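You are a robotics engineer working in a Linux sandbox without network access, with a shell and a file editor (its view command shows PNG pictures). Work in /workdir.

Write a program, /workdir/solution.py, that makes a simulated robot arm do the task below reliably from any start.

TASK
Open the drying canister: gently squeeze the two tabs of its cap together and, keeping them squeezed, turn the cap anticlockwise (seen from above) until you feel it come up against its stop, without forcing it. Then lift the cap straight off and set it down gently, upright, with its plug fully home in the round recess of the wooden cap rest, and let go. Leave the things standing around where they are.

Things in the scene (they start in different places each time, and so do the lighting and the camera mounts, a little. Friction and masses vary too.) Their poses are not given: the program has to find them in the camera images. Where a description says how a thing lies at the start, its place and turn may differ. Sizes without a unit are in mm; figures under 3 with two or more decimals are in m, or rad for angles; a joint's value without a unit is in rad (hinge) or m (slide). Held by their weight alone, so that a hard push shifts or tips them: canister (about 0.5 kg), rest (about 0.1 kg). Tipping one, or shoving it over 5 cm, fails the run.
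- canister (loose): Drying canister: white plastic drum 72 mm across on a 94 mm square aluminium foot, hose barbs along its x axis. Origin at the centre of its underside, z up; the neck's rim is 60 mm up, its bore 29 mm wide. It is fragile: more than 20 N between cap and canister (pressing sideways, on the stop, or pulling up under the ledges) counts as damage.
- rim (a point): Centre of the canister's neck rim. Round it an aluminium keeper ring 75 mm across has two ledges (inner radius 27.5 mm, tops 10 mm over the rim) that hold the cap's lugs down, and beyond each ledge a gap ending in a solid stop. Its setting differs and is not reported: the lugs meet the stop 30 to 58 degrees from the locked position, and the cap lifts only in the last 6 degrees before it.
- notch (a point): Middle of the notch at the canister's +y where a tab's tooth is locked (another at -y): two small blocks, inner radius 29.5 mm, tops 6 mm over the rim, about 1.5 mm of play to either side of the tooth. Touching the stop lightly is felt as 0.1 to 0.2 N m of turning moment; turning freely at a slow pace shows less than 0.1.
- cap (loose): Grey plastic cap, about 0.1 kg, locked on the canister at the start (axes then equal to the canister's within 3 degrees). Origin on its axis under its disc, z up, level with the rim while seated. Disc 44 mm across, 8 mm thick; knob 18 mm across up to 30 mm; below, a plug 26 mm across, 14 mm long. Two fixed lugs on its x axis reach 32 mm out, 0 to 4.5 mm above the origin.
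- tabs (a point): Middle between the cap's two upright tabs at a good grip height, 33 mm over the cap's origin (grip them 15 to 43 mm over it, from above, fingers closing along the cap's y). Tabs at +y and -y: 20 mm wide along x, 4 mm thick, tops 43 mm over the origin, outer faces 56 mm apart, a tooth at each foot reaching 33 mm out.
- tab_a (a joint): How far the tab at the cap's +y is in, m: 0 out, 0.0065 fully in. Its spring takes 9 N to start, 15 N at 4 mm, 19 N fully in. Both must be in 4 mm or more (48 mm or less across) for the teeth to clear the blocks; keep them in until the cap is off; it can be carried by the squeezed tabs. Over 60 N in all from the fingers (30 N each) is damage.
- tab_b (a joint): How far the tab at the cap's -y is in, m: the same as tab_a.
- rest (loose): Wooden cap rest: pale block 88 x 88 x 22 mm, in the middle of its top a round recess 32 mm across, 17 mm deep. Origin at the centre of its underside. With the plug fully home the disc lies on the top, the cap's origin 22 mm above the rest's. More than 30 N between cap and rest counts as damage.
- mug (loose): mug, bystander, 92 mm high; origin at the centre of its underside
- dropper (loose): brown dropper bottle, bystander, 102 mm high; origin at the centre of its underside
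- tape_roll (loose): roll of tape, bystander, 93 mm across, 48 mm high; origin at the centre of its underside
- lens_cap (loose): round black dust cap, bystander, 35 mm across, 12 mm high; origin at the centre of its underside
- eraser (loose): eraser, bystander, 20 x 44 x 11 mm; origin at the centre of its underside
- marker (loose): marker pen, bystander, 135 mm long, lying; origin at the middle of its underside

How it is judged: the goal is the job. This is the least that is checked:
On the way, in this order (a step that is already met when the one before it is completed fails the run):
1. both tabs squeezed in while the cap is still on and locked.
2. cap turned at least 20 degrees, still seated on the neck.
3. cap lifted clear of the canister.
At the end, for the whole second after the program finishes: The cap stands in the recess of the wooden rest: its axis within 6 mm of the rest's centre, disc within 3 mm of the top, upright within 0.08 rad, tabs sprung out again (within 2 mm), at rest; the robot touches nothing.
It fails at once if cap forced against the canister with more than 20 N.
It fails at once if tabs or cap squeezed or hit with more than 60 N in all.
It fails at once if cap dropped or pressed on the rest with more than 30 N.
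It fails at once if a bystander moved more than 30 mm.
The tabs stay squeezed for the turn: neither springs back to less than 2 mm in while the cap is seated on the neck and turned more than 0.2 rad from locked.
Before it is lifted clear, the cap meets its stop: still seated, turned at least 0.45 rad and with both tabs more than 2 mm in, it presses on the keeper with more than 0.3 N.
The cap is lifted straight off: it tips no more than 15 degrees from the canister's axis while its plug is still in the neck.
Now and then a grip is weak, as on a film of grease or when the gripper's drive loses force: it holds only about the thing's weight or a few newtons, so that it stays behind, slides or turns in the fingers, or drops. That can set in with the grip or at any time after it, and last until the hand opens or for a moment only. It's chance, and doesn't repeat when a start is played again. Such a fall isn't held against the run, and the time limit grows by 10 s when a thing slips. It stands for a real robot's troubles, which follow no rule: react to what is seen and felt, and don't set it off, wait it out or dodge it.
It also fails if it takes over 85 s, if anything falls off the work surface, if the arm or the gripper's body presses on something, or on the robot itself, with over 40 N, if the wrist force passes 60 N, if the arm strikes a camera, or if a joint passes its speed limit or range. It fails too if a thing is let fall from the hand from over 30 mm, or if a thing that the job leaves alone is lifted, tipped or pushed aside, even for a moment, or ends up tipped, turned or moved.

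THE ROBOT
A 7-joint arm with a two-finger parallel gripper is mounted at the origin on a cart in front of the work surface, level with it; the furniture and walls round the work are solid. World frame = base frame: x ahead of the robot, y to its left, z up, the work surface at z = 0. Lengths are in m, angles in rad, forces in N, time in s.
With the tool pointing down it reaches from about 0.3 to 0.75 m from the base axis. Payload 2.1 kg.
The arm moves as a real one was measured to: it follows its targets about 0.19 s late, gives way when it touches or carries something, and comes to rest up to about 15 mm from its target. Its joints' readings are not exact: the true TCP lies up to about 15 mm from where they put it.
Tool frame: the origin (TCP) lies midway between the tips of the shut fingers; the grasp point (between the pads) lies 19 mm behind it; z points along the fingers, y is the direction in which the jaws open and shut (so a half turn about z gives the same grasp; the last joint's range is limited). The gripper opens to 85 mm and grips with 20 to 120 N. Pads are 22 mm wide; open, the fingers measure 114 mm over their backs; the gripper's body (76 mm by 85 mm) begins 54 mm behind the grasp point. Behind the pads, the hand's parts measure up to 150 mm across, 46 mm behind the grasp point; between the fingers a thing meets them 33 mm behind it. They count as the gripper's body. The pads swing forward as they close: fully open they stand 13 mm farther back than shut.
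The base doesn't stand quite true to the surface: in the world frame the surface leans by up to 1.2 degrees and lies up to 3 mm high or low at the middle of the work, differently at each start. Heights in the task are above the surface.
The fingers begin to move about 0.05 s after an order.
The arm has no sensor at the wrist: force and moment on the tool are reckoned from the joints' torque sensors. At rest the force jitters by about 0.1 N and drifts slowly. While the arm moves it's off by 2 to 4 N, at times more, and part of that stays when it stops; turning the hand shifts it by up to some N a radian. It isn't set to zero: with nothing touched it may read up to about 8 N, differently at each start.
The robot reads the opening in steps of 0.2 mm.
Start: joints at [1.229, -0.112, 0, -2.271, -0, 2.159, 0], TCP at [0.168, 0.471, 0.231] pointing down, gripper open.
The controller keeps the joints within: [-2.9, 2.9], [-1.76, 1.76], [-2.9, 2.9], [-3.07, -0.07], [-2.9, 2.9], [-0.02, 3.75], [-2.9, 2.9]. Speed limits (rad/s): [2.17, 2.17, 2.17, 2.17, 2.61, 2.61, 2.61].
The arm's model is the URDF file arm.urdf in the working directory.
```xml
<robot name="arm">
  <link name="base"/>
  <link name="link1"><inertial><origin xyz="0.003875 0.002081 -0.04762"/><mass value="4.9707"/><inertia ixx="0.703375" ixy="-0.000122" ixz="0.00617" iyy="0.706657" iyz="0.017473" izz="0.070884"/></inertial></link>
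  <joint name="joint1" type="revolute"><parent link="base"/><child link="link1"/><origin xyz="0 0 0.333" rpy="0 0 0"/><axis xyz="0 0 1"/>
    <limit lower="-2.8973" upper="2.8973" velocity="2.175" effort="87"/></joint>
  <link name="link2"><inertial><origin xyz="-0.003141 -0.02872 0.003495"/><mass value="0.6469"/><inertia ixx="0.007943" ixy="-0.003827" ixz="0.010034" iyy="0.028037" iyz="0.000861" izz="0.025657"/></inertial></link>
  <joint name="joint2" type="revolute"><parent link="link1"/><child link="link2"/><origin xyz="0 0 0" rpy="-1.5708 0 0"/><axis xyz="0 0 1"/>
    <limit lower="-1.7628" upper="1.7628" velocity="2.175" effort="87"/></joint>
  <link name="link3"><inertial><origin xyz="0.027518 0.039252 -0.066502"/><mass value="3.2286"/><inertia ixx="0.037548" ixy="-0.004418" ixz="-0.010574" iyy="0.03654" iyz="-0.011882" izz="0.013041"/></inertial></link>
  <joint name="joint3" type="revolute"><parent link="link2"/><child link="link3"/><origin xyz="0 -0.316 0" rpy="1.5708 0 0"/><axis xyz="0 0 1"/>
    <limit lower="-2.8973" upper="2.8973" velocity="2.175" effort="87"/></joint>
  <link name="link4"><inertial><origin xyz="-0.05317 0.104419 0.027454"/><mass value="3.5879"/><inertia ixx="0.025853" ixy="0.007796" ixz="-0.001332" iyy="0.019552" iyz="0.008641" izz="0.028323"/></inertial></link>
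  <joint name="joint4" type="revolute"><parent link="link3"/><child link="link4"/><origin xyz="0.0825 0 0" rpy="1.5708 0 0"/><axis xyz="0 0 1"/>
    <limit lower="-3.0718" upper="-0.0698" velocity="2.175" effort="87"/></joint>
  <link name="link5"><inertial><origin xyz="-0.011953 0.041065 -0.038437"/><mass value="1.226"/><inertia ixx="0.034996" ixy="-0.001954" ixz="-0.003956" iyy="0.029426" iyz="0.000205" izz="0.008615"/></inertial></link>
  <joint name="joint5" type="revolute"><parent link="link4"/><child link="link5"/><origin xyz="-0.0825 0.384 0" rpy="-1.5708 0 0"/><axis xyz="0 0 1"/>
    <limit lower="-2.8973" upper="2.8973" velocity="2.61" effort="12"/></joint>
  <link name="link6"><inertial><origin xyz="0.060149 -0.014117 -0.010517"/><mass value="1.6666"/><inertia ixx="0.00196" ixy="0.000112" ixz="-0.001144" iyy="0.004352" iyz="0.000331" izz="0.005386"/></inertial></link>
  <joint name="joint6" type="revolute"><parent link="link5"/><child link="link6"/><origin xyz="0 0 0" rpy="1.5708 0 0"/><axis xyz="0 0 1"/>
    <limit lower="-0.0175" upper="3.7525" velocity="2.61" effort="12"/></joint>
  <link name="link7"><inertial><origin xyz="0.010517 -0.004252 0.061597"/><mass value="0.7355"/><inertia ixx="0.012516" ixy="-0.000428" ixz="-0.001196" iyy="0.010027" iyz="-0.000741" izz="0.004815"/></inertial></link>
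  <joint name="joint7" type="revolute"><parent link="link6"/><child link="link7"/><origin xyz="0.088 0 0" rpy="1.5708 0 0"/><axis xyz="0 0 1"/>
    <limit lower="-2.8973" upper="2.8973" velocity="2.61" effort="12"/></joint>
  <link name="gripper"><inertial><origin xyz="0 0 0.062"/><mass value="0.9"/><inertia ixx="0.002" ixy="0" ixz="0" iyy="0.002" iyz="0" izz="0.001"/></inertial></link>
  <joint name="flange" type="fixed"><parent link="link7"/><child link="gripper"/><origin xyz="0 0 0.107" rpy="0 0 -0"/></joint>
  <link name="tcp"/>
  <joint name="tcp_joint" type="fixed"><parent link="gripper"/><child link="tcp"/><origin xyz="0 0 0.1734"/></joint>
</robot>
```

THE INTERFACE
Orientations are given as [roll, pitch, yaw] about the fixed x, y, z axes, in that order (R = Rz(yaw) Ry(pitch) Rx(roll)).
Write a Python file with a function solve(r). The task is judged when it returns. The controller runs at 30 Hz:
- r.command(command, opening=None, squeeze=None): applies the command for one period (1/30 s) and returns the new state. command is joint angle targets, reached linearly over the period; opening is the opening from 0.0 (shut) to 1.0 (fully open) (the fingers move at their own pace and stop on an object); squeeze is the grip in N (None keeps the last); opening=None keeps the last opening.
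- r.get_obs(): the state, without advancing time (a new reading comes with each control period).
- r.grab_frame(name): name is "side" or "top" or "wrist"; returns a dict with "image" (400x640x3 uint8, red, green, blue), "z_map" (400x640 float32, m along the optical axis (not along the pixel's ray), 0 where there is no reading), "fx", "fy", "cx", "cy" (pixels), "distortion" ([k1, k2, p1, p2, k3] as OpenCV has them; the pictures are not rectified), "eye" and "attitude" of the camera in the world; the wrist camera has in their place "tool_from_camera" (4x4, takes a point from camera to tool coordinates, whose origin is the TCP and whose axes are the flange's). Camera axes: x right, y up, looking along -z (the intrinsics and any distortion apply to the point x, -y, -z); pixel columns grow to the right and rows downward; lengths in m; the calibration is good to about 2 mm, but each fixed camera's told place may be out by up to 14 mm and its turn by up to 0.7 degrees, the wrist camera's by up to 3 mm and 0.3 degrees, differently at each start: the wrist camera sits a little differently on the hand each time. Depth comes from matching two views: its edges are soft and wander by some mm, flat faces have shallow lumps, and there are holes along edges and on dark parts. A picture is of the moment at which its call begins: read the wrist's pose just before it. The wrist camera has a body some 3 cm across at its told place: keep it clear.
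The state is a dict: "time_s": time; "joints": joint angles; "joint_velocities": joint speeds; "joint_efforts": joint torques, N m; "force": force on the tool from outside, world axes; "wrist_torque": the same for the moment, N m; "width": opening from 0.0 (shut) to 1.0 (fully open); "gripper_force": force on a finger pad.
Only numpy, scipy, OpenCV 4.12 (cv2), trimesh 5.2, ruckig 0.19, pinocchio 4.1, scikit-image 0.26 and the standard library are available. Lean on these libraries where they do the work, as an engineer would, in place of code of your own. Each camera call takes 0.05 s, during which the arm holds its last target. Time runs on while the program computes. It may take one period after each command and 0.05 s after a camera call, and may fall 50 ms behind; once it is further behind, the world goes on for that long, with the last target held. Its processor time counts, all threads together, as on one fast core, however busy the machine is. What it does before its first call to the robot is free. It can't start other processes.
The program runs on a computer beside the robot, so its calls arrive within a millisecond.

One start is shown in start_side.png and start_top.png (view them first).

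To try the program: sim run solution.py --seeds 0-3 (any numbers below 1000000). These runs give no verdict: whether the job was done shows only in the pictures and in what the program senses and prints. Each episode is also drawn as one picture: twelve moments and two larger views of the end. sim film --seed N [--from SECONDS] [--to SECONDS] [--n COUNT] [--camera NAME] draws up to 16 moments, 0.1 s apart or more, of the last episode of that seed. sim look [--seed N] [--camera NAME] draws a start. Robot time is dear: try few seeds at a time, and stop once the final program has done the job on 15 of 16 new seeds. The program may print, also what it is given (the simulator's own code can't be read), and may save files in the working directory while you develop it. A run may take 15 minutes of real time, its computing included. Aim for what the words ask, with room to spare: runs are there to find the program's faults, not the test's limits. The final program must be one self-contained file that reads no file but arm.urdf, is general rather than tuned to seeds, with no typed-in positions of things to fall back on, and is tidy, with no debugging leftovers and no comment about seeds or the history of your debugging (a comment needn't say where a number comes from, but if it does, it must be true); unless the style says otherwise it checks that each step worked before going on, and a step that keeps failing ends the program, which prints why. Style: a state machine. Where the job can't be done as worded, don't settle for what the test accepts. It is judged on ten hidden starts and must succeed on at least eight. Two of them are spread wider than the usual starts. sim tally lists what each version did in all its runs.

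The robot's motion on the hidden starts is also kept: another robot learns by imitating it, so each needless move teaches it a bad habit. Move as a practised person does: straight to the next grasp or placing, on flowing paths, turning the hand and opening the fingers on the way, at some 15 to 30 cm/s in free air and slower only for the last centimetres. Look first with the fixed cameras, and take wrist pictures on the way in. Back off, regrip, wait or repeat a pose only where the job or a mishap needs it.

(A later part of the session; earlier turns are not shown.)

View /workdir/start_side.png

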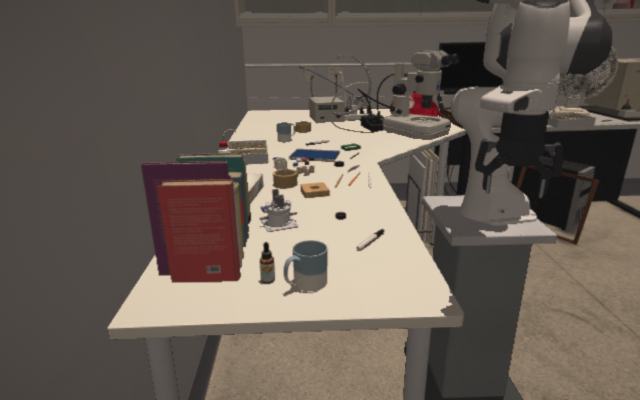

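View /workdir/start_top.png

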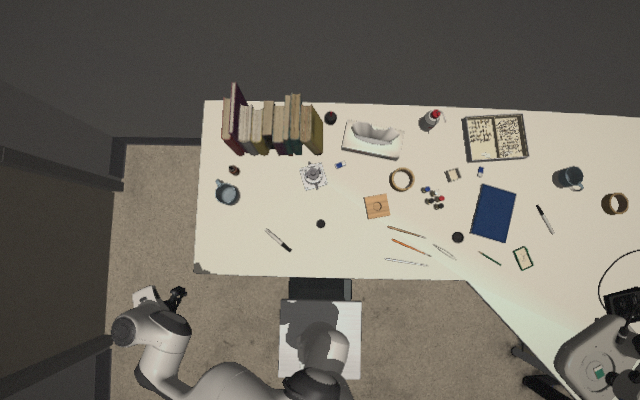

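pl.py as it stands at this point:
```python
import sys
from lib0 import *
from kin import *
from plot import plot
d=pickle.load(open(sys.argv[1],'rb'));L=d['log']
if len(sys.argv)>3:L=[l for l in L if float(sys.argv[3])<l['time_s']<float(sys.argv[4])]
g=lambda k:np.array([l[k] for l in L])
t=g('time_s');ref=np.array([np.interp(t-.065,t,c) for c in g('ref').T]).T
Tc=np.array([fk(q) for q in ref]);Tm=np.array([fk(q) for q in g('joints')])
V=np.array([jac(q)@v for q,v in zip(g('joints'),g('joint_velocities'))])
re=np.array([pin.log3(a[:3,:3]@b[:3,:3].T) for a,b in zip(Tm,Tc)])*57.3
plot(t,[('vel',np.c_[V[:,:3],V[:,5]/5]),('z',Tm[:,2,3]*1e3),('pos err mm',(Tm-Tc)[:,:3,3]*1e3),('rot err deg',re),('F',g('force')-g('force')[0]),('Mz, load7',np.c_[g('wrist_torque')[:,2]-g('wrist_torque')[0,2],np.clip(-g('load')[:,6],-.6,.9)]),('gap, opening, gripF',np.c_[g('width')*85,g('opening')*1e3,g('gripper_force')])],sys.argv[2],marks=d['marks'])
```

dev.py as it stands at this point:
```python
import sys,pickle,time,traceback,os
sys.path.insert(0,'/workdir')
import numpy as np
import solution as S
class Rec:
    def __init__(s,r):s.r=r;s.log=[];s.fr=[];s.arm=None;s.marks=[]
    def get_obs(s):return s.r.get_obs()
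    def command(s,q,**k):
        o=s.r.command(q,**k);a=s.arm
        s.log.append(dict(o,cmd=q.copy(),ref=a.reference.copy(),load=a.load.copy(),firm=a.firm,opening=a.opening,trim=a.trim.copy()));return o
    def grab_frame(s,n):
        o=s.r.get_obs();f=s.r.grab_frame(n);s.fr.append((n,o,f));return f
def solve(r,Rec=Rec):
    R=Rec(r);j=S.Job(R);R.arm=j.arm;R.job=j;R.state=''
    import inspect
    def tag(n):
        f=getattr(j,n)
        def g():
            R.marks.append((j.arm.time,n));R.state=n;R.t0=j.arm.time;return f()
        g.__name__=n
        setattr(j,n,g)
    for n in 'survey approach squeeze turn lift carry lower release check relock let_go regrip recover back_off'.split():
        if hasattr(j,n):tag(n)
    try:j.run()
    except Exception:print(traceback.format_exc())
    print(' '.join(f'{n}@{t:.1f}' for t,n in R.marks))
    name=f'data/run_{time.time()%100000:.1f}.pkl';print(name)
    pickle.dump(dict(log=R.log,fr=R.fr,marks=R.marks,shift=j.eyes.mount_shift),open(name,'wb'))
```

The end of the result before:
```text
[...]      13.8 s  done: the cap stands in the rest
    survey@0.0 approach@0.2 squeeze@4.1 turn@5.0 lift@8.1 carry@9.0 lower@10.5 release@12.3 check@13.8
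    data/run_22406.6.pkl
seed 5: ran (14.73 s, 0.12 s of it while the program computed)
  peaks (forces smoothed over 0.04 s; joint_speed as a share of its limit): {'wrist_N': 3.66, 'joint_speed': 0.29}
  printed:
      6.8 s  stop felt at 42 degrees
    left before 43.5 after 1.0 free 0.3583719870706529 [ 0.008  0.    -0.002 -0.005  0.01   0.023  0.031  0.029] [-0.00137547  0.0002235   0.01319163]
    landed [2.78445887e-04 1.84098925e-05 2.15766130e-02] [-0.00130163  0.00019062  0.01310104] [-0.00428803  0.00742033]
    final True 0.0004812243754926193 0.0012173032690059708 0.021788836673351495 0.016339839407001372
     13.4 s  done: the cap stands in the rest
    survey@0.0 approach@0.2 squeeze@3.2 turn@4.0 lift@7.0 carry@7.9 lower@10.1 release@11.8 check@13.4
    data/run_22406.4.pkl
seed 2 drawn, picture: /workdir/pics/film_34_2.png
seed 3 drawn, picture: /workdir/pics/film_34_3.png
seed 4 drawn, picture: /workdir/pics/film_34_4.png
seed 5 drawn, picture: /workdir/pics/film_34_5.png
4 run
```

```bash
cd /workdir; python pl.py data/run_22406.4.pkl m0.png
```

View /workdir/m0.png

```bash
cd /workdir; sim run dev.py --seeds 6-17 | grep -v drawn
```

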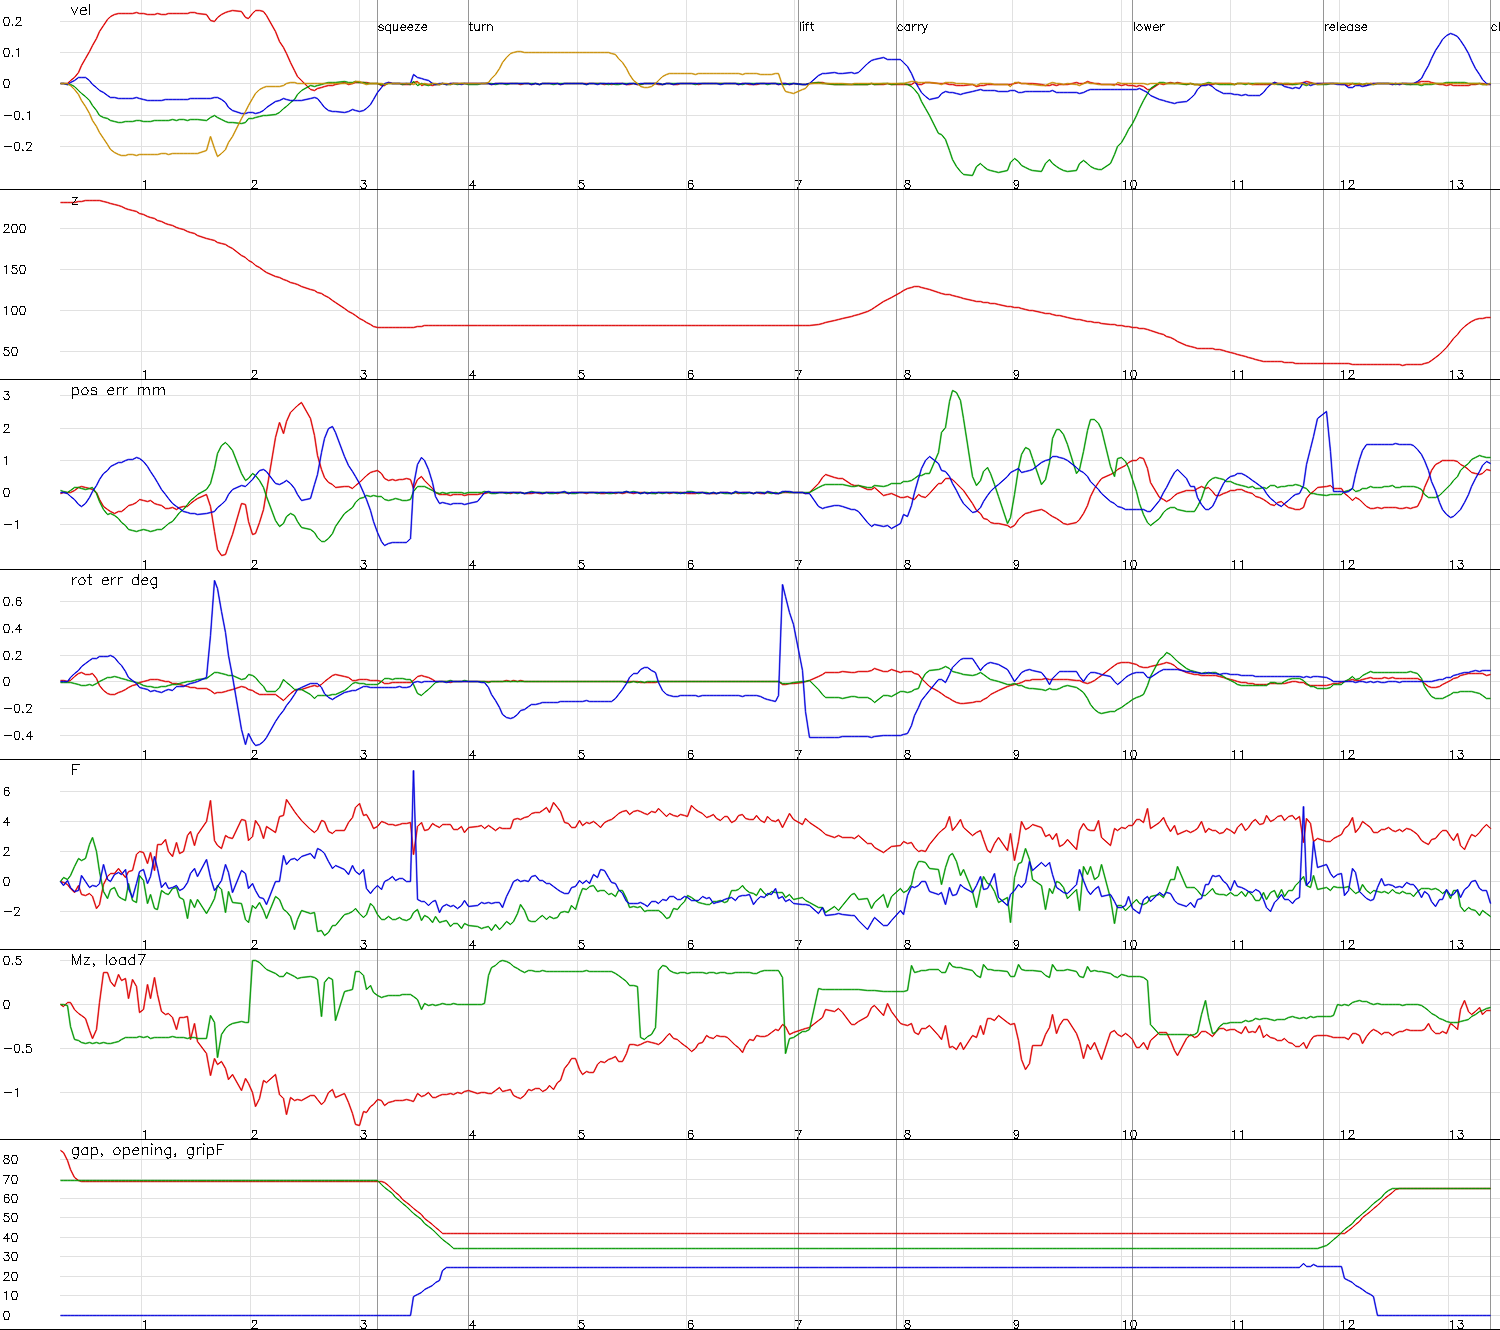

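```text
seed 6: ran (14.04 s, 0.19 s of it while the program computed)
  peaks (forces smoothed over 0.04 s; joint_speed as a share of its limit): {'wrist_N': 4.0, 'joint_speed': 0.26}
  printed:
      6.8 s  stop felt at 29 degrees
    left before 29.000000000000004 after 0.5 free 0.36457743816642163 [ 0.001 -0.001  0.004 -0.     0.013  0.029  0.03   0.032] [-0.00093483  0.00030926  0.01397657]
    landed [ 5.11370242e-04 -4.28173956e-05  2.13381168e-02] [-0.00106251  0.00041708  0.01406396] [-0.00579583  0.01676436]
    final True 0.0007930915982504244 -0.0007773233750311849 0.02176671344322312 0.00817656318284797
     12.6 s  done: the cap stands in the rest
    survey@0.0 approach@0.2 squeeze@3.5 turn@4.3 lift@7.0 carry@7.9 lower@9.3 release@11.1 check@12.6
    data/run_22448.7.pkl
seed 7: ran (14.18 s, 0.13 s of it while the program computed)
  peaks (forces smoothed over 0.04 s; joint_speed as a share of its limit): {'wrist_N': 4.65, 'joint_speed': 0.27}
  printed:
      7.0 s  stop felt at 37 degrees
    left before 37.5 after 1.5000000000000002 free 0.35780908167091885 [0.001 0.002 0.001 0.001 0.013 0.033 0.028 0.032] [-3.69251026e-06  2.71720199e-04  1.42743886e-02]
    landed [ 0.00012523 -0.00063916  0.02145475] [-0.00012071  0.00019978  0.01428085] [-0.00463907  0.01246142]
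    final True 0.0006937017932900163 0.00018372272220615587 0.02175035576324535 0.0028681289295350923
     12.8 s  done: the cap stands in the rest
    survey@0.0 approach@0.2 squeeze@3.5 turn@4.3 lift@7.3 carry@8.2 lower@9.5 release@11.3 check@12.8
    data/run_22449.5.pkl
seed 8: ran (13.85 s, 0.13 s of it while the program computed)
  peaks (forces smoothed over 0.04 s; joint_speed as a share of its limit): {'wrist_N': 4.31, 'joint_speed': 0.27}
  printed:
      6.6 s  stop felt at 35 degrees
    left before 35.5 after 1.5000000000000002 free 0.36818713138658 [ 0.004 -0.008 -0.     0.003  0.     0.022  0.031  0.044] [-4.42112803e-04  9.67217554e-05  1.40173626e-02]
    landed [ 5.03656241e-04 -7.89047132e-05  2.15553833e-02] [-4.04483155e-04  7.57916747e-05  1.38825575e-02] [-0.00836859  0.00618302]
    final True 0.0010144446839300467 4.051611421723114e-06 0.021765581262417354 0.013959096660195016
     12.5 s  done: the cap stands in the rest
    survey@0.0 approach@0.2 squeeze@3.0 turn@3.9 lift@6.8 carry@7.7 lower@9.2 release@11.0 check@12.5
    data/run_22458.0.pkl
seed 9: ran (13.78 s, 0.18 s of it while the program computed)
  peaks (forces smoothed over 0.04 s; joint_speed as a share of its limit): {'wrist_N': 4.89, 'joint_speed': 0.28}
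  printed:
      6.9 s  stop felt at 31 degrees
    left before 31.5 after 1.0 free 0.36111689498339694 [ 0.002  0.005  0.008 -0.     0.007  0.023  0.023  0.028] [-0.00011317  0.00015077  0.01466147]
    landed [ 0.00061446 -0.00010688  0.0212035 ] [-0.00022723  0.0002964   0.01464482] [-0.01170908  0.01008909]
    final True 0.0004081849219822248 0.0005490663559950448 0.021753410614588024 0.004689720400384379
     12.4 s  done: the cap stands in the rest
    survey@0.0 approach@0.2 squeeze@3.5 turn@4.4 lift@7.1 carry@8.0 lower@9.0 release@10.8 check@12.4
    data/run_22457.3.pkl
seed 10: ran (14.22 s, 0.11 s of it while the program computed)
  peaks (forces smoothed over 0.04 s; joint_speed as a share of its limit): {'wrist_N': 4.16, 'joint_speed': 0.28}
  printed:
      7.3 s  stop felt at 46 degrees
    left before 47.0 after 1.0 free 0.3602023414791907 [0.002 0.    0.008 0.012 0.008 0.023 0.03  0.027] [-0.00060061  0.00032072  0.01430093]
    landed [3.22218716e-04 7.84162693e-05 2.12588380e-02] [-0.00063132  0.00019573  0.01444659] [-0.00739601  0.01710361]
    final True 0.000887806647747829 -0.0002525125247565805 0.021904716790631506 0.009384038618867987
     12.9 s  done: the cap stands in the rest
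    survey@0.0 approach@0.2 squeeze@3.6 turn@4.4 lift@7.6 carry@8.5 lower@9.4 release@11.3 check@12.9
    data/run_22470.7.pkl
seed 11: ran (14.84 s, 0.19 s of it while the program computed)
  peaks (forces smoothed over 0.04 s; joint_speed as a share of its limit): {'wrist_N': 4.32, 'joint_speed': 0.39}
  printed:
      7.2 s  stop felt at 48 degrees
    left before 49.5 after 1.0 free 0.3645265186792964 [-0.003  0.006  0.001 -0.001  0.006  0.02   0.042  0.032] [-0.00121745  0.00031097  0.01436529]
    landed [4.32369910e-04 4.82983273e-05 2.12730129e-02] [-0.00109006  0.00025314  0.01440278] [-0.00351843  0.01200433]
    final True 0.00016597722396898817 -0.00024213993888764517 0.021646144254450866 0.010568349178123116
     13.4 s  done: the cap stands in the rest
    survey@0.0 approach@0.2 squeeze@3.4 turn@4.2 lift@7.4 carry@8.3 lower@10.1 release@11.9 check@13.4
    data/run_22479.8.pkl
seed 12: ran (14.14 s, 0.12 s of it while the program computed)
  peaks (forces smoothed over 0.04 s; joint_speed as a share of its limit): {'wrist_N': 4.24, 'joint_speed': 0.29}
  printed:
      6.9 s  stop felt at 33 degrees
    left before 33.0 after 1.0 free 0.36255958654987597 [ 0.007  0.007  0.005  0.002 -0.002  0.014  0.032  0.034] [-0.00077968  0.00062465  0.01472106]
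    landed [0.00030739 0.00018802 0.02138643] [-0.00064559  0.00060353  0.01459214] [-0.00268735  0.01418526]
    final True 0.0005748306871014268 0.0022260091513210986 0.021824064061976494 0.00943628101042684
     12.8 s  done: the cap stands in the rest
    survey@0.0 approach@0.2 squeeze@3.5 turn@4.3 lift@7.1 carry@8.0 lower@9.4 release@11.3 check@12.8
    data/run_22480.3.pkl
seed 13: ran (14.0 s, 0.12 s of it while the program computed)
  peaks (forces smoothed over 0.04 s; joint_speed as a share of its limit): {'wrist_N': 4.03, 'joint_speed': 0.45}
  printed:
      6.8 s  stop felt at 32 degrees
    left before 31.5 after 0.5 free 0.3600576853395674 [-0.005 -0.004  0.003  0.01   0.016  0.025  0.022  0.041] [-0.00061196  0.00038172  0.01478314]
    landed [0.00049188 0.00021686 0.02146482] [-0.0007224   0.00026126  0.0146728 ] [-0.0032473   0.01042813]
    final True 0.0005155797481232121 0.00044142958029212416 0.02179908947934872 0.00961712657279087
     12.7 s  done: the cap stands in the rest
    survey@0.0 approach@0.2 squeeze@3.4 turn@4.2 lift@7.1 carry@8.0 lower@9.3 release@11.1 check@12.7
    data/run_22482.1.pkl
seed 14: ran (14.4 s, 0.18 s of it while the program computed)
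  peaks (forces smoothed over 0.04 s; joint_speed as a share of its limit): {'wrist_N': 4.25, 'joint_speed': 0.25}
  printed:
      7.2 s  stop felt at 48 degrees
    left before 49.5 after 0.5 free 0.3617639759527743 [ 0.006  0.001  0.004 -0.001  0.007  0.03   0.039  0.037] [-0.00077818  0.0004548   0.01421409]
    landed [-4.34339533e-05  1.08990770e-04  2.14689564e-02] [-0.00059749  0.000177    0.01415992] [-0.01881263  0.0072848 ]
    final True -0.00021687963726543566 -0.0009047970563374702 0.021799869143306564 0.00626438261983097
     13.0 s  done: the cap stands in the rest
    survey@0.0 approach@0.2 squeeze@3.3 turn@4.1 lift@7.4 carry@8.3 lower@9.7 release@11.5 check@13.0
    data/run_22492.9.pkl
seed 15: ran (14.54 s, 0.11 s of it while the program computed)
  peaks (forces smoothed over 0.04 s; joint_speed as a share of its limit): {'wrist_N': 4.37, 'joint_speed': 0.26}
  printed:
      7.3 s  stop felt at 44 degrees
    left before 46.5 after 1.0 free 0.3648429772233486 [ 0.006 -0.002  0.001  0.003  0.023  0.019  0.03   0.03 ] [-0.00109552  0.00045568  0.0140382 ]
    landed [0.0002925  0.00011242 0.02127174] [-0.00105935  0.00040138  0.01407593] [-0.00327308  0.00934324]
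    final True 0.0007702113821799441 0.0011156586316758922 0.021844881610071375 0.010641680931166126
     13.2 s  done: the cap stands in the rest
    survey@0.0 approach@0.2 squeeze@3.6 turn@4.4 lift@7.5 carry@8.4 lower@9.9 release@11.7 check@13.2
    data/run_22511.6.pkl
seed 16: ran (14.99 s, 0.11 s of it while the program computed)
  peaks (forces smoothed over 0.04 s; joint_speed as a share of its limit): {'wrist_N': 4.25, 'joint_speed': 0.33}
  printed:
      6.9 s  stop felt at 34 degrees
    left before 34.5 after 0.0 free 0.36146345295811144 [-0.001  0.011 -0.002  0.007  0.01   0.028  0.03   0.038] [-0.00104495  0.00032955  0.01415757]
    landed [0.00045703 0.00039077 0.02159273] [-0.00106888  0.00027178  0.01418302] [-0.00445557  0.01037179]
    final True 0.0003811844624029614 0.0008001651542974583 0.0218956241760301 0.012906784594227779
     13.6 s  done: the cap stands in the rest
    survey@0.0 approach@0.2 squeeze@3.5 turn@4.3 lift@7.2 carry@8.1 lower@10.4 release@12.1 check@13.6
    data/run_22504.9.pkl
seed 17: ran (14.0 s, 0.1 s of it while the program computed)
  peaks (forces smoothed over 0.04 s; joint_speed as a share of its limit): {'wrist_N': 4.21, 'joint_speed': 0.29}
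  printed:
      7.0 s  stop felt at 32 degrees
    left before 32.0 after 1.0 free 0.3616469194498274 [ 0.005  0.001 -0.005  0.004  0.008  0.027  0.023  0.023] [-0.00063901  0.00040496  0.01450428]
    landed [ 0.0004343  -0.00026872  0.02134671] [-0.00031431  0.0002869   0.01436352] [-0.00648227  0.01416492]
    final True 0.0004432912371463865 0.0003989300772318229 0.02184983037276516 0.0050914503219534335
     12.7 s  done: the cap stands in the rest
    survey@0.0 approach@0.1 squeeze@3.7 turn@4.5 lift@7.3 carry@8.2 lower@9.2 release@11.1 check@12.7
    data/run_22503.2.pkl
12 run
```

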